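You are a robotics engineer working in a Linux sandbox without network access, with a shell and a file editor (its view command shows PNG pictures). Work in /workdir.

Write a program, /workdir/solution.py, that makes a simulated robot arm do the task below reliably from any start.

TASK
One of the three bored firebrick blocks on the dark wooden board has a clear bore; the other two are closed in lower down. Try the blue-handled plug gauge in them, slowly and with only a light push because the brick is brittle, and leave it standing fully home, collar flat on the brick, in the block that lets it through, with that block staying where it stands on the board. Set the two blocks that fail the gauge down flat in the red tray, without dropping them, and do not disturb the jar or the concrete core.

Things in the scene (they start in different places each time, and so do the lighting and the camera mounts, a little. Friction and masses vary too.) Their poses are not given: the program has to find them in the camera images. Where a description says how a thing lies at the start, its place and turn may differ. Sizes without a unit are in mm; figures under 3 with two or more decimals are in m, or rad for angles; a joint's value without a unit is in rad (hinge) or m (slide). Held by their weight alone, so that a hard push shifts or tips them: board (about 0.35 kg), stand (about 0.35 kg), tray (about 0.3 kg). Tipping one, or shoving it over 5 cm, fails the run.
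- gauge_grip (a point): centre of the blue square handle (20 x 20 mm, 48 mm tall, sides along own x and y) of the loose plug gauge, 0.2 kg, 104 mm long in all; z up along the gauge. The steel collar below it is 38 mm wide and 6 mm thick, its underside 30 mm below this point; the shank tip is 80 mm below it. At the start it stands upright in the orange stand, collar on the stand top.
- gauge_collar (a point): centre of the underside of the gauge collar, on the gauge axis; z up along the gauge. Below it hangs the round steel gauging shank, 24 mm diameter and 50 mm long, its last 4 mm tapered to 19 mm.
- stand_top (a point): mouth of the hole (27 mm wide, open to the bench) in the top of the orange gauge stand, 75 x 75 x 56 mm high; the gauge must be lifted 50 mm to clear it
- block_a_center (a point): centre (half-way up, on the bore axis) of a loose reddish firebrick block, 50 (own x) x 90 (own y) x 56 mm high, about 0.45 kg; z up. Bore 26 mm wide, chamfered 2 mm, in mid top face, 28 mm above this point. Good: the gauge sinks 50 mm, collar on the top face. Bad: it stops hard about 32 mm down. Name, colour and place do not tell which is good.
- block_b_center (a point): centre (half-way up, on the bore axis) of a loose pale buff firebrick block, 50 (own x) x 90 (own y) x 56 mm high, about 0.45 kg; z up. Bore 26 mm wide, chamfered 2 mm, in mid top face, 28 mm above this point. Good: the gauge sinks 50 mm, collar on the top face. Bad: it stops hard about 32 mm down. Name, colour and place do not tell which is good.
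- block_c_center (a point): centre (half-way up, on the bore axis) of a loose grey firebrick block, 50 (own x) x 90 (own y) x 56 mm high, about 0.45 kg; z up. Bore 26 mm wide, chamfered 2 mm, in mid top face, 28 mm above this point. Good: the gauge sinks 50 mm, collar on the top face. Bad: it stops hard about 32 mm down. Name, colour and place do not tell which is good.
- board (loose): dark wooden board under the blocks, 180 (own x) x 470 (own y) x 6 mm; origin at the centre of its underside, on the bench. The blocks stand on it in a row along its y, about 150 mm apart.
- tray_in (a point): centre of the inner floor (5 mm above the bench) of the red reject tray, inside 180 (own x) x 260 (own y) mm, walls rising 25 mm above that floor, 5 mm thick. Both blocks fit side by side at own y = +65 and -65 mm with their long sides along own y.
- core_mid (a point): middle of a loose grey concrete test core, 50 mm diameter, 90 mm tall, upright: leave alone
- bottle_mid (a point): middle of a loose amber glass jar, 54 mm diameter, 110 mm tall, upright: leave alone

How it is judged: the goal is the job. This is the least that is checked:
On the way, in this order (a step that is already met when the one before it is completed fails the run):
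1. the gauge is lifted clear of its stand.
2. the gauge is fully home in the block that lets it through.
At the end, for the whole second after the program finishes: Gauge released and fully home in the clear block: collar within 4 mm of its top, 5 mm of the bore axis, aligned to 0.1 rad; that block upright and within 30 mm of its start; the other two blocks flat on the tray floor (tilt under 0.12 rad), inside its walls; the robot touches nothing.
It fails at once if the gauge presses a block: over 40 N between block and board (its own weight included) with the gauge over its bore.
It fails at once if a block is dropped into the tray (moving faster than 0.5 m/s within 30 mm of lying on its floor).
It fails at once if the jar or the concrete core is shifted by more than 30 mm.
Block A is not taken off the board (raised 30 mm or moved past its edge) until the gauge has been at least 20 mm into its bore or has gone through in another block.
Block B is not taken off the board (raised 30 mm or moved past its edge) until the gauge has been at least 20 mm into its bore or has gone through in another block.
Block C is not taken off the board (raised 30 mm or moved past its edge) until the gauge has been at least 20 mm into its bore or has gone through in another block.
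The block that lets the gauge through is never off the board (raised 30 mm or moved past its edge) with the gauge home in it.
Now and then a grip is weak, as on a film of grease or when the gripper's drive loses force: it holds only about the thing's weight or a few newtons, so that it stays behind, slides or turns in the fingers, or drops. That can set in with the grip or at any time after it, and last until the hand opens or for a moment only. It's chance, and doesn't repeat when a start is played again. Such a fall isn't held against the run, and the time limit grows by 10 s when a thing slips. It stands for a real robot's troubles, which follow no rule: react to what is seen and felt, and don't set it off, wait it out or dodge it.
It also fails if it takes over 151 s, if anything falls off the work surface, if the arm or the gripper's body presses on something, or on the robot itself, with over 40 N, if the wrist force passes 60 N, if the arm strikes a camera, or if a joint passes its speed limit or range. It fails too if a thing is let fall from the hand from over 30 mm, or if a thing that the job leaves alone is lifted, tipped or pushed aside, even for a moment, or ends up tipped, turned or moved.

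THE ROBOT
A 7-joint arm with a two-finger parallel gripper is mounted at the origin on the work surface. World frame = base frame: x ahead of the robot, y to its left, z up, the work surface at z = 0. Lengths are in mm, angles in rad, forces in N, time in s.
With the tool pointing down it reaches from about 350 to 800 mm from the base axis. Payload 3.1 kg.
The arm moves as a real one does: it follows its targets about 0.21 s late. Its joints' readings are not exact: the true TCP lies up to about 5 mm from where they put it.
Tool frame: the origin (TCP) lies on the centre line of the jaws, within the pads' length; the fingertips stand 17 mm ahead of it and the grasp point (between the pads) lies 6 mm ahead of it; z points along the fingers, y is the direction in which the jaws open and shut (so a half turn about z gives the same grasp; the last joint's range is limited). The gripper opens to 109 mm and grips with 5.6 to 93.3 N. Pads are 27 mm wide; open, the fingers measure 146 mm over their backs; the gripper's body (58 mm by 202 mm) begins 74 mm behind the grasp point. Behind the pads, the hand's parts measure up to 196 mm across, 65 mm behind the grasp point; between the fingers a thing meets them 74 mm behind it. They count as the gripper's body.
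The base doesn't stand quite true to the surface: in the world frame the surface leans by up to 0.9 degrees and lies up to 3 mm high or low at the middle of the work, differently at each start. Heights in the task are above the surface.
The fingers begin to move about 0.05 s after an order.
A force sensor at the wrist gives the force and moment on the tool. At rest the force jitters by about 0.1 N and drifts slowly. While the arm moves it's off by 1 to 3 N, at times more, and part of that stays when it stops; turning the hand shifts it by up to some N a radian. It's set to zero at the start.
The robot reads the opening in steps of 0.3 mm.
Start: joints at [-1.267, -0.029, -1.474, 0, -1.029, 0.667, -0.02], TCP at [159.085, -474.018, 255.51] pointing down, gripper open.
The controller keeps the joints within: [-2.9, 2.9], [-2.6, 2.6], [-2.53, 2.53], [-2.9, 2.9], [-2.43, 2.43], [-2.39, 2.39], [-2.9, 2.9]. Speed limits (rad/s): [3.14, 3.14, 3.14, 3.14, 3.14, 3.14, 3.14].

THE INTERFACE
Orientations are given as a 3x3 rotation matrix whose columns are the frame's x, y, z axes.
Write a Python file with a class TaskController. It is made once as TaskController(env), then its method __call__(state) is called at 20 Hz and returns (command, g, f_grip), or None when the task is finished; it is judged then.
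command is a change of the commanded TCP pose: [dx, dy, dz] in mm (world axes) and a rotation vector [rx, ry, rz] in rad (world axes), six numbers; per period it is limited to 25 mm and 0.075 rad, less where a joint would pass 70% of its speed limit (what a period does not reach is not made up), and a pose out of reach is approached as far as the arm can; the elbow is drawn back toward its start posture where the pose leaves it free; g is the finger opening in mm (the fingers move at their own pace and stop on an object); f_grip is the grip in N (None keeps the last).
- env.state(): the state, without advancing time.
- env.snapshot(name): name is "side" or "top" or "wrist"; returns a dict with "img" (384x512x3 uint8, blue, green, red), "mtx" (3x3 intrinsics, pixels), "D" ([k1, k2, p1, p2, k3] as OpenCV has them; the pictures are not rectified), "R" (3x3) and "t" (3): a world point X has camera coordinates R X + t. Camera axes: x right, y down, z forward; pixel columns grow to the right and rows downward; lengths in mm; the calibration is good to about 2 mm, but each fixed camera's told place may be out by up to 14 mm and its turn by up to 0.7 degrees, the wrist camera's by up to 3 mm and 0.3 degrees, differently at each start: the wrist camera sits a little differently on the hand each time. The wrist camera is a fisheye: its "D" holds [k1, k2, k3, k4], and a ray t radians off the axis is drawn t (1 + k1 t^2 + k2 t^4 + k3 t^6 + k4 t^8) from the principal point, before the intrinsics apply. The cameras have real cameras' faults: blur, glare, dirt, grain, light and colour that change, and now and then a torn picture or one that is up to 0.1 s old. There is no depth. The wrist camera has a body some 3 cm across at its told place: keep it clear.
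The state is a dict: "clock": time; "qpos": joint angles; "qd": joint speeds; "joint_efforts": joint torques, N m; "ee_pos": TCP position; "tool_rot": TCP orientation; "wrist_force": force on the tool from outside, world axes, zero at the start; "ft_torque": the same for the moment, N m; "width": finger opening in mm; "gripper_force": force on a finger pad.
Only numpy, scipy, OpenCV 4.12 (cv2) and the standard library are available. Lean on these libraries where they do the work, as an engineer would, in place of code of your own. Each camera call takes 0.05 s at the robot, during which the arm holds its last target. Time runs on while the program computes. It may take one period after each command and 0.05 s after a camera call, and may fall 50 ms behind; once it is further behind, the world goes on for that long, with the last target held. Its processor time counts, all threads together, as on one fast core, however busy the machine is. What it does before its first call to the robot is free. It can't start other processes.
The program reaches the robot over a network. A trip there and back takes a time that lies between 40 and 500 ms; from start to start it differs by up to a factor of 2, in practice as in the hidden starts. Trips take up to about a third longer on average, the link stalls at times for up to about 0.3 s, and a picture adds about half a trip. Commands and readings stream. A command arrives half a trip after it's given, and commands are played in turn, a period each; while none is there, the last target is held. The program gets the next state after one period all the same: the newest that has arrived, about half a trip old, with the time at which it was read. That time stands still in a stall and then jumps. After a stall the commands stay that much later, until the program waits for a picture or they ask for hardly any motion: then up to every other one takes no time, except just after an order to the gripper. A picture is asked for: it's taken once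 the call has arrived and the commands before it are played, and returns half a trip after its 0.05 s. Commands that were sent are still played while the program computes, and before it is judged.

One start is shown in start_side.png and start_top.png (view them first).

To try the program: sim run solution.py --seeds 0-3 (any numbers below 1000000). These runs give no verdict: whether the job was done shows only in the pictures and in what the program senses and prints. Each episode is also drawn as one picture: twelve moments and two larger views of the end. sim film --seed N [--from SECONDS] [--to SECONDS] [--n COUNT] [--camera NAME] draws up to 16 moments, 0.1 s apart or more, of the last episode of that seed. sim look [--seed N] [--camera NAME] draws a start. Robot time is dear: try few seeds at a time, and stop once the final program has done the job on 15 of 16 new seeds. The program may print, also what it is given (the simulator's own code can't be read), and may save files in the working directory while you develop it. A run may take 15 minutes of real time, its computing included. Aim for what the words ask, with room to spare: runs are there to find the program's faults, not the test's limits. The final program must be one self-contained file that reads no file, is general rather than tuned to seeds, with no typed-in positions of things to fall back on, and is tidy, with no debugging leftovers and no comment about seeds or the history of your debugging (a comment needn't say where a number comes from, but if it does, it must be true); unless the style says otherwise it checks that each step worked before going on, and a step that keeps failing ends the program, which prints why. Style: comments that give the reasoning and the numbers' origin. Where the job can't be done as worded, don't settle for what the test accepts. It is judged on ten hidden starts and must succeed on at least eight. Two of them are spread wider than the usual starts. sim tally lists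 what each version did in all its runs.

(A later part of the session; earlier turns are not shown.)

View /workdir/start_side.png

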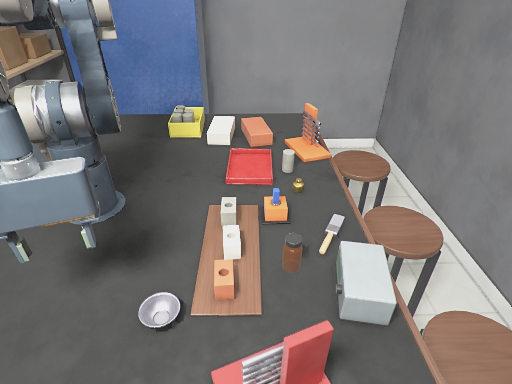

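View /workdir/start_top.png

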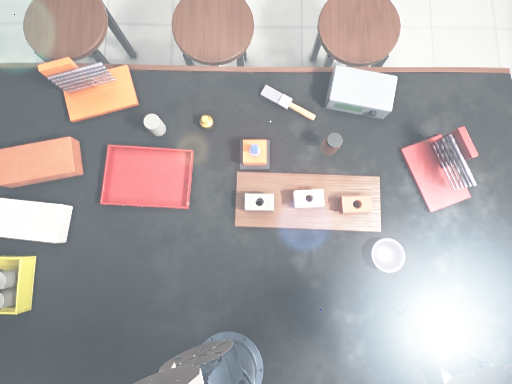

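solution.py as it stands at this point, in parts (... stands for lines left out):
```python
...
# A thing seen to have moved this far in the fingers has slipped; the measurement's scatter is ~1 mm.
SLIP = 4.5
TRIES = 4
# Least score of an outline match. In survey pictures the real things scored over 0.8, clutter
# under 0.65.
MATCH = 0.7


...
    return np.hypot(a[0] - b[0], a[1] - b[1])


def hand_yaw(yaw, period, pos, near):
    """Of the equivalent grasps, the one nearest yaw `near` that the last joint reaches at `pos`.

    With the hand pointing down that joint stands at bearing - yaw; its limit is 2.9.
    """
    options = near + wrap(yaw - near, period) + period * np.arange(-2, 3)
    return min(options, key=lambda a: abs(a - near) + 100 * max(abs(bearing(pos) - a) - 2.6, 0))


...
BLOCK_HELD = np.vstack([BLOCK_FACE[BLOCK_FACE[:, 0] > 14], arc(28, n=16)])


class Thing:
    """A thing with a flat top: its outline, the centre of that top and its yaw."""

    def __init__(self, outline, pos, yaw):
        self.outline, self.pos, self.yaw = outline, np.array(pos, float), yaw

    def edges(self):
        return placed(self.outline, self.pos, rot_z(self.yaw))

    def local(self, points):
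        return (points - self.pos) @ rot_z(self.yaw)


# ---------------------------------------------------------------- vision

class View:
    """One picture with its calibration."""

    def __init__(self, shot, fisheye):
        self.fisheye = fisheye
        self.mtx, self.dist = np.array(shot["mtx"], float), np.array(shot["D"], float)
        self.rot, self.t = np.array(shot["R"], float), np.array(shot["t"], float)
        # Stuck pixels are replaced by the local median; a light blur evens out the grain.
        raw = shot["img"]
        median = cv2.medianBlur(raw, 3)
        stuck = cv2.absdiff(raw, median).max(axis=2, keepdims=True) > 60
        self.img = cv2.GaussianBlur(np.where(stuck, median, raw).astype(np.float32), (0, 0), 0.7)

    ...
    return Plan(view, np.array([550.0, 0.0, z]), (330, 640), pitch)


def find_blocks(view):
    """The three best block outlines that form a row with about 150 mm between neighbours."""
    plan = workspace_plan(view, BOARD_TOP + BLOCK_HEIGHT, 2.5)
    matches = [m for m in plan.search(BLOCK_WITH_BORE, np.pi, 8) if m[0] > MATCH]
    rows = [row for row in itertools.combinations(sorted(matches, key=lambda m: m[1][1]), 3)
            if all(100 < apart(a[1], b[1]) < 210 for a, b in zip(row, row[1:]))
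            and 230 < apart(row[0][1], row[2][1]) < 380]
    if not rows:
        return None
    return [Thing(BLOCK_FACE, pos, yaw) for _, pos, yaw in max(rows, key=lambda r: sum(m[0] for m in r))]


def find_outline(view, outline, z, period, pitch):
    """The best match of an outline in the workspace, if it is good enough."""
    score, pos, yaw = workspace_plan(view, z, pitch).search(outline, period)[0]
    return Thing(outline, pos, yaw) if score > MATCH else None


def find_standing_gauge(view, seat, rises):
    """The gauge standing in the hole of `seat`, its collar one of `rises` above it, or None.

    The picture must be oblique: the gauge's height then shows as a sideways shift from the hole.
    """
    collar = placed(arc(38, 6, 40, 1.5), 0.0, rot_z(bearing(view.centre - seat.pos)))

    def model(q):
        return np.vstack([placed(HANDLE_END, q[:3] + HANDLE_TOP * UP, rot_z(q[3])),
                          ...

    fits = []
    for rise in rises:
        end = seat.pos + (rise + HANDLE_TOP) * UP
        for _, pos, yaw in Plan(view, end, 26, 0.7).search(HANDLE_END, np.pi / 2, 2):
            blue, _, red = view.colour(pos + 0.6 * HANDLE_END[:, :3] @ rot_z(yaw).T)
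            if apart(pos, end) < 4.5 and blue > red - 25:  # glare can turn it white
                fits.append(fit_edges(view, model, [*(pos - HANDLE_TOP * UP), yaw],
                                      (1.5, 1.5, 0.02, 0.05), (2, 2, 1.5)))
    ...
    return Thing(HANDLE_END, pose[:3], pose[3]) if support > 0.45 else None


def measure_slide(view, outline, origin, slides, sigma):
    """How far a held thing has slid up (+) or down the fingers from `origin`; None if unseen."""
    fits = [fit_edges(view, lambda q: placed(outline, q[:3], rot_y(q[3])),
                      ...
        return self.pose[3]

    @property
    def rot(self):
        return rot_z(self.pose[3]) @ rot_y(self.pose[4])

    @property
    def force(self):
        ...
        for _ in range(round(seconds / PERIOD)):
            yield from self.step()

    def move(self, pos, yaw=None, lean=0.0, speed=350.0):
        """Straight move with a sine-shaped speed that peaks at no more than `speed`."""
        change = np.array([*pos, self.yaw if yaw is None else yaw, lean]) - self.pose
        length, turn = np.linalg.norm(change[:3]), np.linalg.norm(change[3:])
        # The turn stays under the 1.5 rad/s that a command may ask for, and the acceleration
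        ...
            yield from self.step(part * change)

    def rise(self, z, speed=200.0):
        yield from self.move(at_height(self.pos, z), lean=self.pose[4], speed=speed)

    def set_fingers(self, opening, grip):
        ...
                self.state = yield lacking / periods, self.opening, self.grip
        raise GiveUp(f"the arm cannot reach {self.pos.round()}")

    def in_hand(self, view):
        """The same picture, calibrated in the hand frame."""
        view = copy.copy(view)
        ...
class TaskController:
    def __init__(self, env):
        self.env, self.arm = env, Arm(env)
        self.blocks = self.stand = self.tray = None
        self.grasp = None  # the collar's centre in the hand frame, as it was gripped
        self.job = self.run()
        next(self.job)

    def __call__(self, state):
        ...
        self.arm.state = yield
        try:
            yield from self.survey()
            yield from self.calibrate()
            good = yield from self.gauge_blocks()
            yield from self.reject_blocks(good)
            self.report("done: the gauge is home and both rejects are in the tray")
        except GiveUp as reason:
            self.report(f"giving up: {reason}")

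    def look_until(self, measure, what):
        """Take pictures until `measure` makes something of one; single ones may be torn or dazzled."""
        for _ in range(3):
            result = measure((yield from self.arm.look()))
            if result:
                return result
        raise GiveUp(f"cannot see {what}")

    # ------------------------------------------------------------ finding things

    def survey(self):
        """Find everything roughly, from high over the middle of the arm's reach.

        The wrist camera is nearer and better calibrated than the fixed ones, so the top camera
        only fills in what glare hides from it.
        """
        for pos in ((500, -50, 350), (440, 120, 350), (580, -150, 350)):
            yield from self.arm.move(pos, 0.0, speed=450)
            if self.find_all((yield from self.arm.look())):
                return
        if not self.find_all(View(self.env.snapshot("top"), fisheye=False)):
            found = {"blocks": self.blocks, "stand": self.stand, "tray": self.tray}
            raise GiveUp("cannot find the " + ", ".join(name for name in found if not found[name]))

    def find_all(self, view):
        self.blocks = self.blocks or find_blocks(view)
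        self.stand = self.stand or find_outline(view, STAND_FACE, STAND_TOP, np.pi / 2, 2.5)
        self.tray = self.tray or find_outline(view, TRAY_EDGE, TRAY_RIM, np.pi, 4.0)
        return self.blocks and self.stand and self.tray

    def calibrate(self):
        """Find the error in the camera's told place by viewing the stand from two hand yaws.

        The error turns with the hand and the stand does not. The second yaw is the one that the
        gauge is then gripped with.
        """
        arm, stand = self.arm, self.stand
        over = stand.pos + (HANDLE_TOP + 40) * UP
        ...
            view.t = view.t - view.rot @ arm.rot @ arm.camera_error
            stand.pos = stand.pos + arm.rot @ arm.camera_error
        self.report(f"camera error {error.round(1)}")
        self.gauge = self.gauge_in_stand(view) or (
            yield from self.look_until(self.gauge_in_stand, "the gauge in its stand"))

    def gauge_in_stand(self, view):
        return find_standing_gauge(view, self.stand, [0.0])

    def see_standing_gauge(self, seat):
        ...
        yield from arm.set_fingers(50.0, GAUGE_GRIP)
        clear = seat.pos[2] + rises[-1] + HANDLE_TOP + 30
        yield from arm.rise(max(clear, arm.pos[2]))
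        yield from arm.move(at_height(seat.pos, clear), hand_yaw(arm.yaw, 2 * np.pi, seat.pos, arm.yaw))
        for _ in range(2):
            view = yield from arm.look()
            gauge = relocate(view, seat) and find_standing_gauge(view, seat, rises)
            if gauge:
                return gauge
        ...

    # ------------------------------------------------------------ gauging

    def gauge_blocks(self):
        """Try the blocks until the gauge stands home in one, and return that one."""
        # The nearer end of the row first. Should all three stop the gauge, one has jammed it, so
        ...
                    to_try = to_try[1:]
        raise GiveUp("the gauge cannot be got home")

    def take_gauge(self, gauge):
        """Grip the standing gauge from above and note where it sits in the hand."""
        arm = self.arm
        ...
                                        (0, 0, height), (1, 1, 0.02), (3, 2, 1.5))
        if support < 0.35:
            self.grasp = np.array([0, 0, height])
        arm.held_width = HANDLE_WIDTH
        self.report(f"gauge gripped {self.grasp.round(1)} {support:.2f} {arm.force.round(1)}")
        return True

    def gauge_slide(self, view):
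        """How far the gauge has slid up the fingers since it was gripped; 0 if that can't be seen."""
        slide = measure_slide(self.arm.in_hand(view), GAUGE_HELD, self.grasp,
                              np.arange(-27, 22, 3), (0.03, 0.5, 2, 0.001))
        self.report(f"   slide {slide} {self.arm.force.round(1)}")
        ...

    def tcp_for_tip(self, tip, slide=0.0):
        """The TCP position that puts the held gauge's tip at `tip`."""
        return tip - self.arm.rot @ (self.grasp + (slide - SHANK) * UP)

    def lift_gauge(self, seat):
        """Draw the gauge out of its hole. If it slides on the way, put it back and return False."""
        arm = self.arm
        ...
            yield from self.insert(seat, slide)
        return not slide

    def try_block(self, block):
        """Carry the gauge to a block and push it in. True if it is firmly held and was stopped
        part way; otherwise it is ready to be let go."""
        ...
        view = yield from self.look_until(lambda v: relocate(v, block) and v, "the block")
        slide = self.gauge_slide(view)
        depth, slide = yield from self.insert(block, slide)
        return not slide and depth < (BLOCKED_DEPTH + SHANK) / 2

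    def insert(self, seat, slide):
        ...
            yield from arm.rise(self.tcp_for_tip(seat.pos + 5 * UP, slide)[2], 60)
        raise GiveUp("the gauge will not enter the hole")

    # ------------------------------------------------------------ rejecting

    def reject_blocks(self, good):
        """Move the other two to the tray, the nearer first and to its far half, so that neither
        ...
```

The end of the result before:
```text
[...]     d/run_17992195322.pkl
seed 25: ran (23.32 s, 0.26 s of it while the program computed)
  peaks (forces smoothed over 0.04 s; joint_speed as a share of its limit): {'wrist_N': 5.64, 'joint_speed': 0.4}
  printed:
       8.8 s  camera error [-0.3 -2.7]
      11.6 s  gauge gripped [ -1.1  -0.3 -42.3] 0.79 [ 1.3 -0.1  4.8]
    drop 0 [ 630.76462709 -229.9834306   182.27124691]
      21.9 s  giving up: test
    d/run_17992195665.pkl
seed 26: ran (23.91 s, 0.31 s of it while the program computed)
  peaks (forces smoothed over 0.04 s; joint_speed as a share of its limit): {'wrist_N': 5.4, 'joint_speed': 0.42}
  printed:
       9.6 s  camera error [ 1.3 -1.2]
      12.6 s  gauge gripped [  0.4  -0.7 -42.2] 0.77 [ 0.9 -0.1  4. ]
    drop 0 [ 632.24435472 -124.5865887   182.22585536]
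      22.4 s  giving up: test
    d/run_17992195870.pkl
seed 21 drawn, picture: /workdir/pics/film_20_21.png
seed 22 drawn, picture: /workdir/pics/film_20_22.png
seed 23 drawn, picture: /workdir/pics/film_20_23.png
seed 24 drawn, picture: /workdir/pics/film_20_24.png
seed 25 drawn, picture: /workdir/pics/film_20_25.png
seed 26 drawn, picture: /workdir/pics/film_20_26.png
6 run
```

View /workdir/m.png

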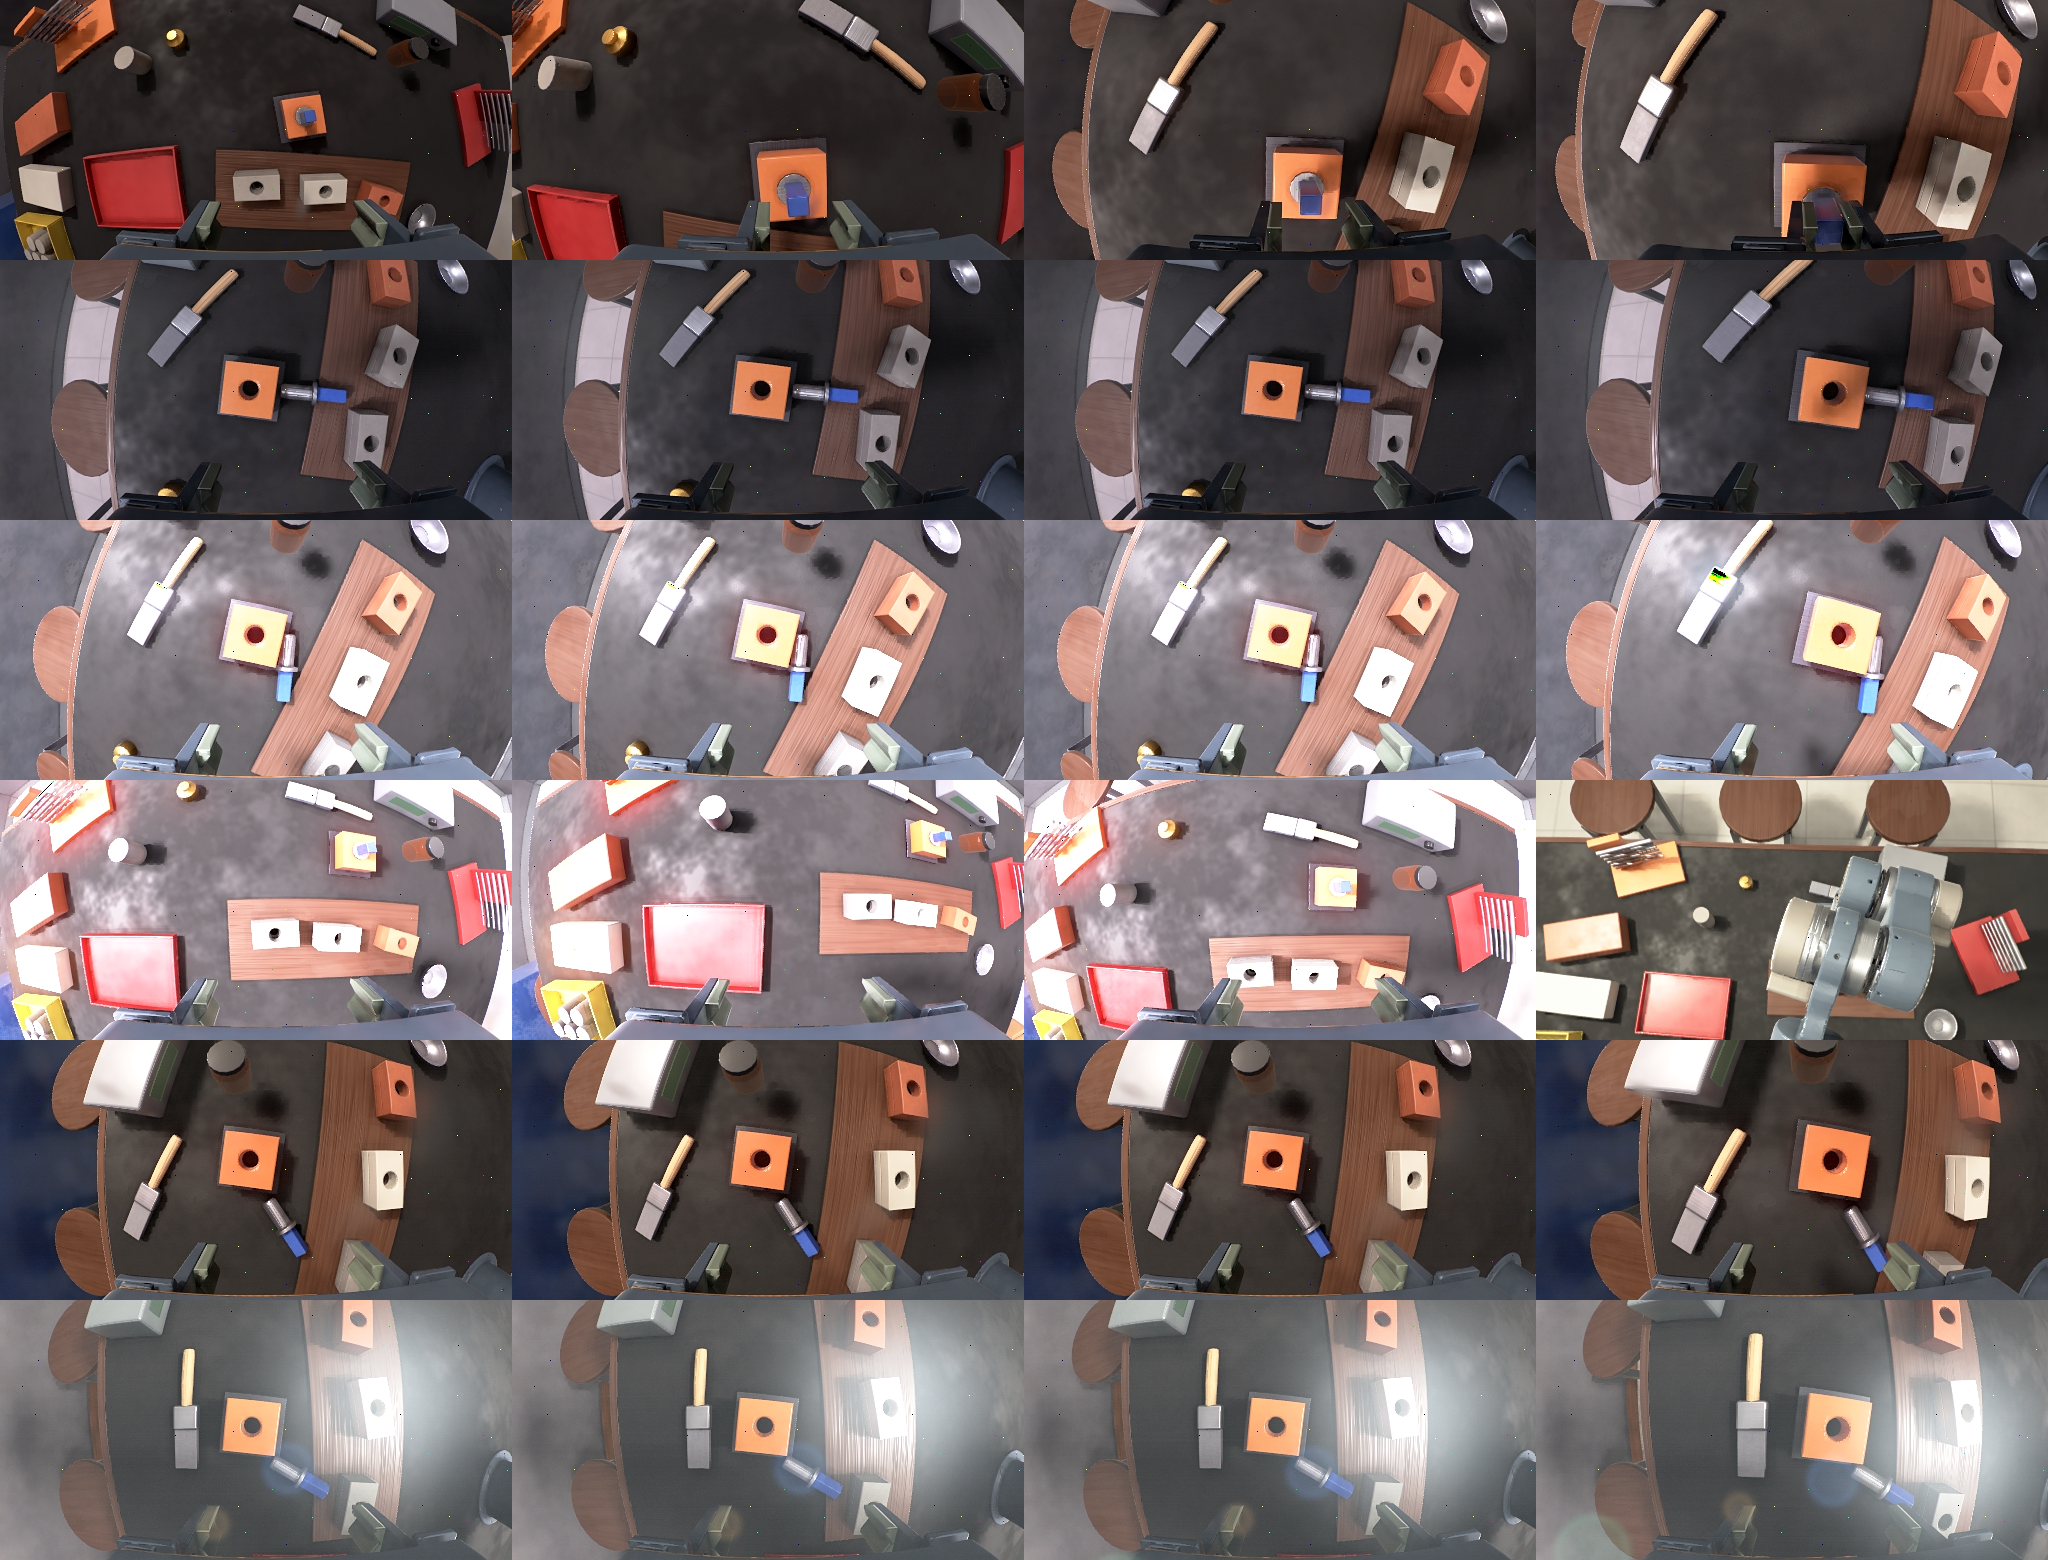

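```bash
cd /workdir; cat > t8.py <<'E'
import solution as S
from solution import *
import pickle,sys,time,glob
np.set_printoptions(precision=0,suppress=True)
def show(v):
    print('  ',*[' '.join('%.2f'%a for a,b,_ in workspace_plan(v,z,p).search(o,per,c))+' | ' for o,z,per,p,c in ((STAND_FACE,56,np.pi/2,2.5,2),(TRAY_EDGE,30,np.pi,4,2),(BLOCK_WITH_BORE,62,np.pi,2.5,5))], 'ok' if find_blocks(v) else 'NO')
l,sh=pickle.load(open('d/run_17992195322.pkl','rb'))
for i in (1,2,3): show(View(sh[i][1],True))
for f in ['d/run_17992195541.pkl','d/run_17992195520.pkl','d/run_17992195870.pkl']:
    l,sh=pickle.load(open(f,'rb'));show(View(sh[1][1],True))
d=pickle.load(open('d/p0.pkl','rb'))['top']
for s in range(10,46,2): d['img']=cv2.imread(f'looks/top_{s+1}.png'); print(s+1,end=''); show(View(d,False))
E
python3 t8.py
```

```text
   0.88 0.51 |  0.86 0.48 |  0.89 0.85 0.65 0.48 0.45 |  NO
   0.81 0.55 |  0.85 0.50 |  0.89 0.79 0.61 0.44 0.43 |  NO
   0.81 0.57 |  0.62 0.50 |  0.74 0.71 0.56 0.44 0.42 |  NO
   0.96 0.61 |  0.93 0.52 |  0.97 0.95 0.78 0.59 0.57 |  ok
   0.85 0.60 |  0.93 0.46 |  0.93 0.76 0.65 0.56 0.46 |  NO
   0.95 0.55 |  0.96 0.45 |  0.97 0.96 0.95 0.58 0.53 |  ok
11   0.82 0.55 |  0.61 0.52 |  0.91 0.86 0.77 0.48 0.44 |  ok
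13   0.89 0.54 |  0.89 0.50 |  0.94 0.89 0.86 0.45 0.38 |  ok
15   0.91 0.66 |  0.95 0.49 |  0.96 0.95 0.95 0.54 0.51 |  ok
17   0.89 0.57 |  0.93 0.60 |  0.95 0.94 0.92 0.53 0.53 |  ok
19   0.94 0.57 |  0.91 0.52 |  0.97 0.95 0.95 0.54 0.49 |  ok
21   0.93 0.55 |  0.90 0.57 |  0.96 0.95 0.92 0.52 0.51 |  ok
23   0.94 0.58 |  0.94 0.54 |  0.95 0.95 0.95 0.49 0.48 |  ok
25   0.89 0.51 |  0.92 0.39 |  0.94 0.94 0.93 0.47 0.44 |  ok
27   0.94 0.61 |  0.96 0.65 |  0.97 0.95 0.95 0.60 0.57 |  ok
29   0.96 0.63 |  0.96 0.59 |  0.96 0.95 0.89 0.59 0.48 |  ok
31   0.76 0.43 |  0.75 0.42 |  0.86 0.79 0.78 0.43 0.34 |  ok
33   0.91 0.57 |  0.92 0.56 |  0.97 0.95 0.93 0.54 0.52 |  ok
35   0.88 0.54 |  0.93 0.59 |  0.94 0.93 0.92 0.52 0.52 |  ok
37   0.92 0.55 |  0.86 0.52 |  0.96 0.94 0.93 0.52 0.49 |  ok
39   0.92 0.64 |  0.98 0.50 |  0.96 0.96 0.95 0.56 0.54 |  ok
41   0.93 0.58 |  0.94 0.56 |  0.96 0.96 0.94 0.53 0.52 |  ok
43   0.94 0.55 |  0.94 0.59 |  0.96 0.96 0.95 0.53 0.53 |  ok
45   0.78 0.53 |  0.92 0.56 |  0.86 0.84 0.74 0.49 0.45 |  ok
```

```bash
cd /workdir; cp solution.py v1.py; python3 - <<'E'
exec(open('ed.py').read())
rep('''# Least score of an outline match. In survey pictures the real things scored over 0.8, clutter
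# under 0.65.
''','''# Least score of an outline match. In trial pictures clutter scored up to 0.66, and the real things
# over 0.8 unless badly overexposed or partly hidden.
''')
between("def find_blocks(","def find_outline",'''def find_blocks(view):
    """The best three block outlines that form a row with about 150 mm between neighbours.

    The row is judged as a whole, since the reddish block can be faint against the board.
    """
    plan = workspace_plan(view, BOARD_TOP + BLOCK_HEIGHT, 2.5)
    matches = sorted((m for m in plan.search(BLOCK_WITH_BORE, np.pi, 8) if m[0] > 0.5), key=lambda m: m[1][1])
    rows = [(a, b, c) for a, b, c in itertools.combinations(matches, 3)
            if 100 < apart(a[1], b[1]) < 210 and 100 < apart(b[1], c[1]) < 210
            and apart((a[1] + c[1]) / 2, b[1]) < 90 and a[0] + b[0] + c[0] > 3 * MATCH]
    if not rows:
        return None
    return [Thing(BLOCK_FACE, pos, yaw) for _, pos, yaw in max(rows, key=lambda r: sum(m[0] for m in r))]


''')
rep('''def find_standing_gauge(view, seat, rises):
    """The gauge standing in the hole of `seat`, its collar one of `rises` above it, or None.

    The picture must be oblique: the gauge's height then shows as a sideways shift from the hole.
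    """
    collar = placed(arc(38, 6, 40, 1.5), 0.0, rot_z(bearing(view.centre - seat.pos)))
''','''def find_things(view):
    return {"blocks": find_blocks(view),
            "stand": find_outline(view, STAND_FACE, STAND_TOP, np.pi / 2, 2.5),
            "tray": find_outline(view, TRAY_EDGE, TRAY_RIM, np.pi, 4.0)}


def find_standing_gauge(view, spot, rises, within=4.5):
    """The upright gauge, with its collar one of `rises` above `spot` and `within` mm of it, or None.

    In an oblique picture a wrong rise shows as a sideways shift: 7 mm for the 18 mm by which a
    stopped gauge stands proud.
    """
    collar = placed(arc(37.5, 6, 40, 1.5), 0.0, rot_z(bearing(view.centre - spot)))
''')
rep("end = seat.pos + (rise + HANDLE_TOP) * UP","end = spot + (rise + HANDLE_TOP) * UP")
rep("Plan(view, end, 26, 0.7).search(HANDLE_END, np.pi / 2, 2)","Plan(view, end, 22 + within, 0.7).search(HANDLE_END, np.pi / 2, 3)")
rep("apart(pos, end) < 4.5 and","apart(pos, end) < within and")
rep('''def measure_slide(''','''def gauge_from_side(view, pos, axis, handle_width):
    """Outline of the gauge seen from the side. The handle's width there depends on its roll."""
    side = np.cross(axis, view.centre - pos)
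    side /= np.linalg.norm(side)
    handle = [segment((0, y, 9), (0, y, 51), 2) for y in (-handle_width / 2, handle_width / 2)]
    return placed(np.vstack([GAUGE_ROUND_PARTS, *handle]), pos, np.column_stack([np.cross(side, axis), side, axis]))


def find_lying_gauge(view, spot, half_size):
    """The gauge lying near `spot`, taken to be level and at that height, or None.

    Its yaw points from the collar to the tip, as the hand's must to pick it up.
    """
    def blueness(pos, yaw):
        patch = pos + (0.3 * HANDLE_END[:, :3] - [30, 0, 0]) @ rot_z(yaw).T
        blue, green, red = view.colour(patch)
        return (blue - (green + red) / 2) / (blue + 30)

    def model(q):
        return gauge_from_side(view, np.array([q[0], q[1], spot[2]]), -rot_z(q[2])[:, 0], q[3])

    fits = []
    for _, pos, yaw in Plan(view, spot, half_size, 1.6).search(GAUGE_LYING, np.pi, 8):
        # The outline is much the same from either end; the colour tells which is the handle.
        yaw = max((yaw, yaw + np.pi), key=lambda a: blueness(pos, a))
        if blueness(pos, yaw) > 0.1:
            fits += [fit_edges(view, model, [*(pos + k * rot_z(yaw)[:, 0])[:2], yaw, 23], (3, 3, 0.1, 3), (3, 2, 1.5))
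                     for k in (-3, 0, 3, 6, 9)]
    pose, support = max(fits, key=lambda f: f[1], default=(None, 0))
    return Thing(GAUGE_LYING, [*pose[:2], spot[2]], pose[2]) if support > 0.5 else None


def triangulate(views, points):
    """The point nearest the sight lines that run from each view's camera through its point."""
    rays = [(p - v.centre) / np.linalg.norm(p - v.centre) for v, p in zip(views, points)]
    across = [np.eye(3) - np.outer(ray, ray) for ray in rays]
    return np.linalg.solve(sum(across), sum(a @ p for a, p in zip(across, points)))


def find_bystanders(view, bench):
    """The jar and the core, by their round tops, and anything else that looks like them."""
    return [Thing(rectangle(diameter, diameter), pos, 0.0)
            for diameter, height in ((54, 110), (50, 90))
            for score, pos, _ in workspace_plan(view, bench + height, 2.5).search(arc(diameter), 0.01, 2)
            if score > MATCH]


def measure_slide(''')
rep('''

class Thing:''','''# A gauge seen from the side (from +x): the shank's flanks and the near rims of collar and tip.
GAUGE_ROUND_PARTS = np.vstack([segment((0, y, -46), (0, y, -2), 2) for y in (-12, 12)]
                              + [arc(38, 0, 16, 1.4), arc(38, 6, 16, 1.4), arc(19, -SHANK, 10, 1.2)])
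# A lying gauge in plan, about its middle: flanks, ends, and the collar where it stands out.
GAUGE_LYING = np.vstack([rectangle(104, 23, step=2)]
                        + [segment((x, y * 12, 0), (x, y * 19, 0), 1) for x in (-4, 2) for y in (-1, 1)])


class Thing:''')
rep('''        return (points - self.pos) @ rot_z(self.yaw)
''','''        return (points - self.pos) @ rot_z(self.yaw)

    def clearance(self, points):
        """Least distance of the points from the box that stands under the top; negative inside."""
        local = self.local(points)
        gaps = np.column_stack([np.abs(local[:, :2]) - self.outline[:, :2].max(axis=0), local[:, 2]])
        return gaps.max(axis=1).min()


def hand_points(opening):
    """Points on the fingers, the hand's wide parts and its body, hand frame (sizes from the task)."""
    half = opening / 2
    layers = [(27, 2 * half + 37, z) for z in range(-17, 50, 11)] + [(27, 2 * half + 87, 59)]
    layers += [(58, 202, z) for z in (68, 90, 115)]
    return np.vstack([rectangle(x, y, z, 6)[:, :3] for x, y, z in layers])
''')
# arm
rep("def move(self, pos, yaw=None, lean=0.0, speed=350.0):","def move(self, pos, yaw=None, lean=None, speed=350.0):")
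rep("change = np.array([*pos, self.yaw if yaw is None else yaw, lean]) - self.pose","change = np.array([*pos, self.yaw if yaw is None else yaw, self.lean if lean is None else lean]) - self.pose")
rep("at_height(self.pos, z), lean=self.pose[4], speed=speed)","at_height(self.pos, z), speed=speed)")
rep('''    @property
    def rot(self):
        return rot_z(self.pose[3]) @ rot_y(self.pose[4])''','''    @property
    def lean(self):
        return self.pose[4]

    @property
    def rot(self):
        return rot_z(self.yaw) @ rot_y(self.lean)''')
rep('''    def in_hand(self, view):''','''    def move_camera(self, spot, z):
        """Bring the camera over `spot`, with the hand upright and the TCP at height `z`."""
        camera = -self.mount[0].T @ self.mount[1]
        yaw = hand_yaw(self.yaw, 0, spot, self.yaw)
        yield from self.move(at_height(spot - rot_z(yaw) @ camera, z), yaw, 0.0)

    def in_hand(self, view):'''.replace("hand_yaw(self.yaw, 0, spot, self.yaw)","reachable_yaw(self.yaw, spot)"))
rep('''def hand_yaw(''','''def reachable_yaw(yaw, pos):
    """With the hand pointing down, the last joint stands at bearing - yaw; its limit is 2.9."""
    return bearing(pos) + np.clip(yaw - bearing(pos), -2.6, 2.6)


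def hand_yaw(''')
rep('''that the last joint reaches at `pos`.

    With the hand pointing down that joint stands at bearing - yaw; its limit is 2.9.
    """''','''that the last joint reaches at `pos`."""''')
rep("100 * max(abs(bearing(pos) - a) - 2.6, 0))","100 * abs(reachable_yaw(a, pos) - a))")
# job
rep('''        self.grasp = None  # the collar's centre in the hand frame, as it was gripped
''','''        self.grasp = None  # the collar's centre in the hand frame, as it was gripped
        self.askew = 0.0  # the gauge's turn about the jaws' axis: zero unless picked up lying
''')
rep('''            yield from self.calibrate()
            good = yield from self.gauge_blocks()''','''            gauge = yield from self.calibrate()
            good = yield from self.gauge_blocks(gauge)''')
between("    def look_until(","    def calibrate(",'''    def look_until(self, measure, what):
        """Take pictures until `measure` makes something of one. One may be torn, and glare depends
        on the viewpoint, so the later ones are taken from a little aside."""
        arm = self.arm
        for shift in ((0, 0, 0), (0, 0, 0), (-20, 20, 0), (0, -40, 0)):
            if any(shift):
                yield from arm.move(arm.pos + rot_z(arm.yaw) @ shift)
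            result = measure((yield from arm.look()))
            if result:
                return result
        raise GiveUp(f"cannot see {what}")

    # ------------------------------------------------------------ finding things

    def survey(self):
        """Find everything roughly, from high over the middle of the arm's reach.

        The wrist camera is nearer and better calibrated than the fixed ones. The top camera,
        whose picture is taken while the arm is still out of its way, only serves to aim it at
        whatever it misses from there.
        """
        arm = self.arm
        top = self.env.snapshot("top")
        yield from arm.move((500, -50, 350), 0.0, speed=450)
        found = find_things((yield from arm.look()))
        for name in found:
            if not found[name]:
                hint = find_things(View(top, fisheye=False))[name]
                if hint:
                    yield from arm.move_camera((hint[1] if name == "blocks" else hint).pos, 280)
                found[name] = yield from self.look_until(lambda v: find_things(v)[name], "the " + name)
        self.blocks, self.stand, self.tray = found["blocks"], found["stand"], found["tray"]

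''')
rep('''        gauge is then gripped with.
''','''        gauge is then gripped with. Returns the gauge.
''')
rep('''        self.gauge = self.gauge_in_stand(view) or (
            yield from self.look_until(self.gauge_in_stand, "the gauge in its stand"))''','''        return self.gauge_in_stand(view) or (yield from self.look_until(self.gauge_in_stand, "the gauge"))''')
rep("find_standing_gauge(view, self.stand, [0.0])","find_standing_gauge(view, self.stand.pos, [0.0])")
rep("find_standing_gauge(view, seat, rises)\n            if","find_standing_gauge(view, seat.pos, rises)\n            if")
rep("hand_yaw(arm.yaw, 2 * np.pi, seat.pos, arm.yaw))","reachable_yaw(arm.yaw, seat.pos), 0.0)")
between("    def gauge_blocks(","    def take_gauge(",'''    def gauge_blocks(self, gauge):
        """Try the blocks until the gauge stands home in one, and return that one.

        `gauge` is the gauge as last seen at rest, or None while it is held; `seat` is the thing
        whose hole it is in or is going to, if any.
        """
        # The nearer end of the row first. Should all three stop the gauge, one has jammed it, so
        # they are gone through again.
        seat = self.stand
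        to_try = 2 * (self.blocks[::-1] if seat.pos[1] > self.blocks[1].pos[1] else self.blocks)
        for _ in range(len(to_try) + TRIES):
            try:
                if (yield from self.pick_up_gauge(gauge, seat)):
                    seat = to_try[0]
                    if (yield from self.try_block(seat)):
                        self.report("this block stops the gauge")
                        to_try, gauge = to_try[1:], None
                        if not to_try:
                            raise GiveUp("no block lets the gauge through")
                        continue
            except Dropped:
                self.report("the gauge has left the fingers")
            # The gauge is home, or the grip is in doubt: let go and see how it stands by itself.
            gauge = None
            if seat and apart(self.arm.state["ee_pos"], seat.pos) < 25:
                gauge = yield from self.see_standing_gauge(seat)
            if not gauge:
                gauge, seat = yield from self.find_fallen_gauge()
            if seat in self.blocks:
                if gauge.pos[2] - seat.pos[2] < 4:
                    self.report("the gauge stands home")
                    return seat
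                if seat is to_try[0] and len(to_try) > 1:
                    self.report("this block stops the gauge")
                    to_try = to_try[1:]
        raise GiveUp("the gauge cannot be got home")

    def pick_up_gauge(self, gauge, seat):
        """Get the gauge upright, firmly held and at carrying height. False if that fails."""
        if gauge and gauge.outline is GAUGE_LYING:
            return (yield from self.take_lying_gauge(gauge))
        if gauge and not (yield from self.take_gauge(gauge)):
            self.report("the gauge is not in the fingers")
            return False
        arm = self.arm
        yield from arm.rise(max(self.carrying_height(), arm.pos[2] + 20), 110)
        slide = self.gauge_slide((yield from arm.look()))
        if slide and seat:
            self.report("the gauge slid while it was lifted: putting it back to grip it anew")
            yield from self.insert(seat, slide)
            return False
        return True

    def carrying_height(self):
        """TCP height with the tip 28 mm over the blocks: as far as the handle can slide and still be held."""
        return self.tcp_for_tip(self.blocks[1].pos + 28 * UP)[2]

''')
rep('''        arm.held_width = HANDLE_WIDTH
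        self.report(f"gauge gripped''','''        arm.held_width, self.askew = HANDLE_WIDTH, 0.0
        self.report(f"gauge gripped''')
rep('''        slide = measure_slide(self.arm.in_hand(view), GAUGE_HELD''','''        if self.askew:
            return 0.0
        slide = measure_slide(self.arm.in_hand(view), GAUGE_HELD''')
rep("return tip - self.arm.rot @ (self.grasp + (slide - SHANK) * UP)","return tip - self.arm.rot @ self.grasp - (slide - SHANK) * UP")
between("    def lift_gauge(","    def try_block(","")
rep('''        return not slide and depth <''','''        return not slide and not self.askew and depth <''')
rep('''    # ------------------------------------------------------------ rejecting
''','''    # ------------------------------------------------------------ a fallen gauge

    def find_fallen_gauge(self):
        """Look for the gauge around the hand. Returns it and the thing whose hole it is in, if any.

        What it rests on is unknown, so its height is triangulated from two pictures.
        """
        arm = self.arm
        bench = self.blocks[1].pos[2] - BLOCK_HEIGHT - BOARD_TOP
        spot = at_height(arm.state["ee_pos"], bench)
        # Collar heights of a gauge on its tip or home, stopped in a bore, or on its tip on a block.
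        rises = (57, 80, 112)

        def find(view, near, half_size):
            gauge = (find_lying_gauge(view, at_height(near, bench + 21), half_size)
                     or find_standing_gauge(view, at_height(near, bench), rises, half_size / 3))
            return gauge and (gauge, view)

        yield from arm.set_fingers(109.0, GAUGE_GRIP)  # wide, to be out of the camera's way
        yield from arm.rise(230)
        yield from arm.move_camera(spot, 230)
        first, view = yield from self.look_until(lambda v: find(v, spot, 260), "where the gauge fell")
        for thing in (*self.blocks, self.stand):
            if apart(thing.pos, spot) < 150:  # it may have been knocked
                relocate(view, thing)
        self.bystanders = find_bystanders(view, bench)
        along, across = rot_z(first.yaw).T[:2]
        across = across * (110 if across @ (first.pos - view.centre) > 0 else -110)
        yield from arm.move_camera(first.pos + across * (across @ (view.centre - first.pos) / 110 ** 2 + 1), 230)
        second, other = yield from self.look_until(lambda v: find(v, first.pos, 100), "the fallen gauge")
        if second.outline is not first.outline:
            raise GiveUp("cannot make out how the gauge has fallen")
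        if first.outline is GAUGE_LYING:
            tip, end = (triangulate((view, other), [g.pos + k * rot_z(g.yaw)[:, 0] for g in (first, second)])
                        for k in (40, -40))
            self.report(f"the gauge is lying {tip.round(1)} {end.round(1)}")
            pitch = np.arcsin((end - tip)[2] / np.linalg.norm(end - tip))
            return Thing(GAUGE_LYING, (tip + end) / 2, bearing(tip - end), pitch), None
        second.pos = triangulate((view, other), [g.pos + HANDLE_TOP * UP for g in (first, second)]) - HANDLE_TOP * UP
        for seat in (*self.blocks, self.stand):
            if apart(second.pos, seat.pos) < 6 and second.pos[2] - seat.pos[2] < 30:
                gauge = yield from self.see_standing_gauge(seat)
                if gauge:
                    return gauge, seat
        self.report(f"the gauge is standing on its tip {second.pos.round(1)}")
        return second, None

    def plan_lying_grasp(self, gauge, opening):
        """The grasp of a lying gauge's handle, as (TCP, yaw, lean), that best clears the other things.

        The hand leans back over the handle's end. The quarter turn that stands the gauge up then
        leaves it leaning the other way rather than level, with its camera facing the shank.
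        """
        axis = rot_z(gauge.yaw) @ rot_y(gauge.pitch - np.pi / 2) @ UP
        hand, options = hand_points(opening), []
        for along, lean, turn in itertools.product((34, 42), (-0.55, -0.4), (0, -0.25, 0.25)):
            yaw = reachable_yaw(bearing(gauge.pos) + wrap(gauge.yaw + turn - bearing(gauge.pos)), gauge.pos)
            rot = rot_z(yaw) @ rot_y(lean)
            # The grasp point (6 mm ahead of the TCP) goes 2 mm over the axis, to spare the fingertips.
            tcp = gauge.pos + along * axis + 2 * UP + 6 * rot[:, 2]
            gap = min(t.clearance(tcp + hand @ rot.T) for t in (*self.blocks, self.stand, *self.bystanders))
            options.append((min(gap, 6) - 8 * abs(wrap(yaw - gauge.yaw)), gap, tcp, yaw, lean))
        _, gap, *grasp = max(options, key=lambda option: option[0])
        if gap < 0:
            raise GiveUp("the gauge lies where the fingers cannot get at its handle")
        return grasp

    def take_lying_gauge(self, gauge):
        """Pick up the lying gauge and turn it upright. It is gripped properly again in the next bore."""
        arm, opening = self.arm, 42.0  # the handle is 28 mm across its corners
        tcp, yaw, lean = self.plan_lying_grasp(gauge, opening)
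        arm.opening = opening
        yield from arm.move(at_height(tcp, 200), yaw, lean)
        yield from arm.rise(tcp[2] + 12, 150)
        yield from arm.look()
        yield from arm.feel_down(tcp[2], [(np.inf, -np.inf, 3.0)], 14)
        # A firm grip, since the shank's weight now has leverage on it.
        yield from arm.set_fingers(0.0, 40.0)
        yield from arm.look()
        if not 16 < arm.state["width"] < 31:
            self.report("the gauge is not in the fingers")
            return False
        arm.held_width = HANDLE_WIDTH
        # The jaws have turned it into their own plane.
        askew = gauge.pitch - np.pi / 2 - lean
        grasp = arm.rot.T @ (gauge.pos - arm.state["ee_pos"]) * [1, 0, 1]
        yield from arm.rise(200)
        # Upright, the hand leans along the row toward the tray: nothing tall stands that way.
        middle = self.blocks[1].pos
        yield from arm.move(at_height(middle, 200), bearing(self.tray.pos - middle), -askew)
        view = arm.in_hand((yield from arm.look()))

        def model(q):
            return gauge_from_side(view, np.array([q[0], q[1], q[2]]), rot_y(q[3]) @ UP, q[4])

        pose, support = max((fit_edges(view, model, [*(grasp + k * rot_y(askew) @ UP), askew, 21], (2, 1, 2, 0.03, 2))
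                             for k in (-3, 0, 3)), key=lambda f: f[1])
        self.report(f"   lying grasp {grasp.round(1)} {askew:.3f} -> {pose.round(3)} {support:.2f} w {arm.state['width']}")
        self.grasp, self.askew = (pose[:3], pose[3]) if support > 0.4 else (grasp, askew)
        arm.grip = 2 * GAUGE_GRIP
        yield from arm.move(arm.pos, lean=-self.askew)
        yield from arm.rise(self.carrying_height())
        return True

    # ------------------------------------------------------------ rejecting
''')
rep('''    """A thing with a flat top: its outline, the centre of that top and its yaw."""

    def __init__(self, outline, pos, yaw):
        self.outline, self.pos, self.yaw = outline, np.array(pos, float), yaw''','''    """A thing's outline and pose. `pos` is the centre of its top, or of the gauge's collar;
    `pitch` is how far a lying gauge's handle points upward."""

    def __init__(self, outline, pos, yaw, pitch=0.0):
        self.outline, self.pos, self.yaw, self.pitch = outline, np.array(pos, float), yaw, pitch''')
rep("        self.blocks = self.stand = self.tray = None\n","        self.blocks = self.stand = self.tray = self.bystanders = None\n")
rep("along, across = rot_z(first.yaw).T[:2]\n        across = across * (110 if across @ (first.pos - view.centre) > 0 else -110)\n        yield from arm.move_camera(first.pos + across * (across @ (view.centre - first.pos) / 110 ** 2 + 1), 230)",
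"# The second picture is taken 110 mm across a lying gauge's axis from the first.\n        across = rot_z(first.yaw)[:, 1]\n        offset = across @ (view.centre - first.pos)\n        yield from arm.move_camera(first.pos + (offset - np.copysign(110, offset)) * across, 230)")
save()
E
cat > t9.py <<'E'
from solution import *
import pickle,sys,time
np.set_printoptions(precision=2,suppress=True)
I=[]
for f in ['d/run_17992195516.pkl','d/run_17992195520.pkl','d/run_17992195665.pkl','d/run_17992195870.pkl']:
    l,sh=pickle.load(open(f,'rb')); V=[View(sh[i][1],True) for i in (-2,-1)]
    G=[]
    for v in V:
        t=time.time(); g=find_lying_gauge(v,at_height(v.centre,21),260); print(g and (g.pos,g.yaw),round(time.time()-t,2), find_standing_gauge(v,at_height(v.centre,0),(57,80,112),86),[b.pos for b in find_bystanders(v,0)])
        G.append(g)
        if g:
            c=v.project(g.pos).astype(int)-50
            im=cv2.resize(cv2.getRectSubPix(v.img,(100,100),tuple((c+49.5).tolist())).astype(np.uint8),None,fx=5,fy=5,interpolation=cv2.INTER_CUBIC)
            for p in v.project(gauge_from_side(v,g.pos,-rot_z(g.yaw)[:,0],22)[:,:3]): cv2.circle(im,tuple(((p-c+.5)*5).astype(int).tolist()),1,(0,255,0),-1)
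            I.append(im)
    if all(G): print('   ',[triangulate(V,[g.pos+k*rot_z(g.yaw)[:,0] for g in G]) for k in (40,-40)])
    for i in (2,3): print('   false lying?',find_lying_gauge(View(sh[i][1],True),at_height(sh[i][2]['ee_pos'],21),260))
while len(I)<8:I.append(I[0]*0)
cv2.imwrite('m.png',np.vstack([np.hstack(I[:4]),np.hstack(I[4:])]))
E
python3 t9.py
cat > ik.py <<'E'
import numpy as np,kin
from scipy.spatial.transform import Rotation as Ro
from solution import rot_z,rot_y,TOOL_TO_HAND,bearing
np.set_printoptions(precision=2,suppress=True)
z,y=np.array([0,0,1.]),np.array([0,1.,0]);kin.AX=[z,y,-y,z,-y,y,z];kin.R0=np.eye(3)
P=np.zeros(24);P[[2,8,10,14,17,20]]=366,296.2,10,428.7,134.6,354.5
q0=np.array([-1.267,-0.029,-1.474,0,-1.029,0.667,-0.02])
def err(q,p,R):
    a,b=kin.fk(P,q);return np.r_[(p-a)/300,Ro.from_matrix(R@b.T).as_rotvec()]
def track(q,a,b,n=25):
    mx=np.abs(q)
    for s in np.linspace(0,1,n):
        x=a+(b-a)*s;p,R=x[:3],rot_z(x[3])@rot_y(x[4])@TOOL_TO_HAND
        for _ in range(2):
            e=err(q,p,R);J=np.column_stack([(e-err(q+1e-5*d,p,R))/1e-5 for d in np.eye(7)]);Ji=np.linalg.pinv(J)
            q=q+Ji@e+(np.eye(7)-Ji@J)@(q0-q)*.1
        mx=np.maximum(mx,np.abs(q))
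    return q,mx
s=np.array([159,-474,255,-1.247,0]);h=np.array([560,-120,230,-1.6,0]);qh,_=track(q0,s,h)
for yaw in (-2.8,-2.2,-1.5,0,1.2,2.0,2.4):
    a=np.array([560,-120,200,yaw,-.55]);b=a.copy();b[2]=28;c=np.array([470,-150,200,1.5,.9]);d=np.array([470,-350,100,1.5,.9])
    q,m1=track(qh,h,a);q,m2=track(q,a,b,8);qb=q;q,_=track(q,b,a,8);q,m3=track(q,a,c);q,m4=track(q,c,d)
    print(yaw,qb,q,np.max([m1,m2,m3,m4],0))
E
python3 ik.py
```

View /workdir/m.png

```text
(array([ 593.9 , -124.67,   21.  ]), np.float64(0.13158963917300237)) 0.26 <solution.Thing object at 0x7f8b1b4c1e50> []
(array([ 601.11, -124.67,   21.  ]), np.float64(0.14054477524551043)) 0.27 <solution.Thing object at 0x7f8b3e3d48a0> []
    [array([ 628.66, -117.88,  -15.74]), array([ 543.84, -129.96,   -9.07])]
   false lying? None
   false lying? <solution.Thing object at 0x7f8b3e3d4b00>
(array([ 554.94, -121.8 ,   21.  ]), np.float64(5.030386420751747)) 0.21 <solution.Thing object at 0x7f8b3e361370> [array([ 580. , -267.5,   90. ])]
(array([ 554.58, -122.71,   21.  ]), np.float64(5.0360220133629765)) 0.23 <solution.Thing object at 0x7f8b1b52e750> []
    [array([ 567.83, -160.09,   23.04]), array([543.19, -84.89,  24.56])]
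   false lying? None
   false lying? None
(array([ 605.76, -140.87,   21.  ]), np.float64(5.4007985139983905)) 0.19 None [array([ 712.5, -377.5,   90. ])]
(array([ 606.63, -142.36,   21.  ]), np.float64(5.421616132813569)) 0.2 None []
    [array([ 630.6 , -170.52,   13.24]), array([ 579.87, -110.29,   19.27])]
   false lying? None
   false lying? None
(array([599.39, -49.45,  21.  ]), np.float64(5.739443066770082)) 0.18 <solution.Thing object at 0x7f8b3e7ea820> []
(array([595.58, -47.73,  21.  ]), np.float64(5.752511437494713)) 0.2 <solution.Thing object at 0x7f8b1b4c6ed0> []
    [array([634.94, -73.2 ,  38.38]), array([569.26, -33.91,  37.08])]
   false lying? None
   false lying? None
-2.8 [-0.07  0.96 -0.85 -0.22 -0.73  1.12  2.73] [-0.01  0.28 -1.86 -0.96 -0.81  0.46 -1.07] [0.39 0.96 1.86 0.96 0.98 1.3  2.73]
-2.2 [ 0.09  0.75 -1.15 -0.41 -0.79  0.83  2.34] [-0.01  0.28 -1.86 -0.96 -0.81  0.46 -1.07] [0.39 0.75 1.86 0.96 0.98 1.04 2.34]
-1.5 [ 0.19  0.4  -1.65 -0.58 -0.75  0.48  1.93] [-0.01  0.28 -1.86 -0.96 -0.81  0.46 -1.07] [0.39 0.43 1.86 0.96 0.99 0.98 1.93]
0 [-0.42 -0.12 -2.21  0.4  -0.67 -0.09 -0.7 ] [-0.01  0.28 -1.86 -0.96 -0.81  0.46 -1.07] [0.42 0.39 2.21 0.96 0.99 0.8  1.37]
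1.2 [-0.64  0.48 -1.53  0.54 -0.84  0.49 -2.03] [-0.01  0.28 -1.86 -0.96 -0.81  0.46 -1.07] [0.65 0.48 1.86 0.96 1.   0.72 2.03]
2.0 [-0.49  0.85 -1.    0.33 -0.82  0.92 -2.5 ] [-0.01  0.28 -1.86 -0.96 -0.81  0.46 -1.07] [0.57 0.85 1.86 0.96 1.   1.09 2.5 ]
2.4 [-0.38  0.97 -0.83  0.2  -0.75  1.11 -2.77] [-0.01  0.28 -1.86 -0.96 -0.81  0.46 -1.07] [0.54 0.97 1.86 0.96 1.   1.3  2.77]
```

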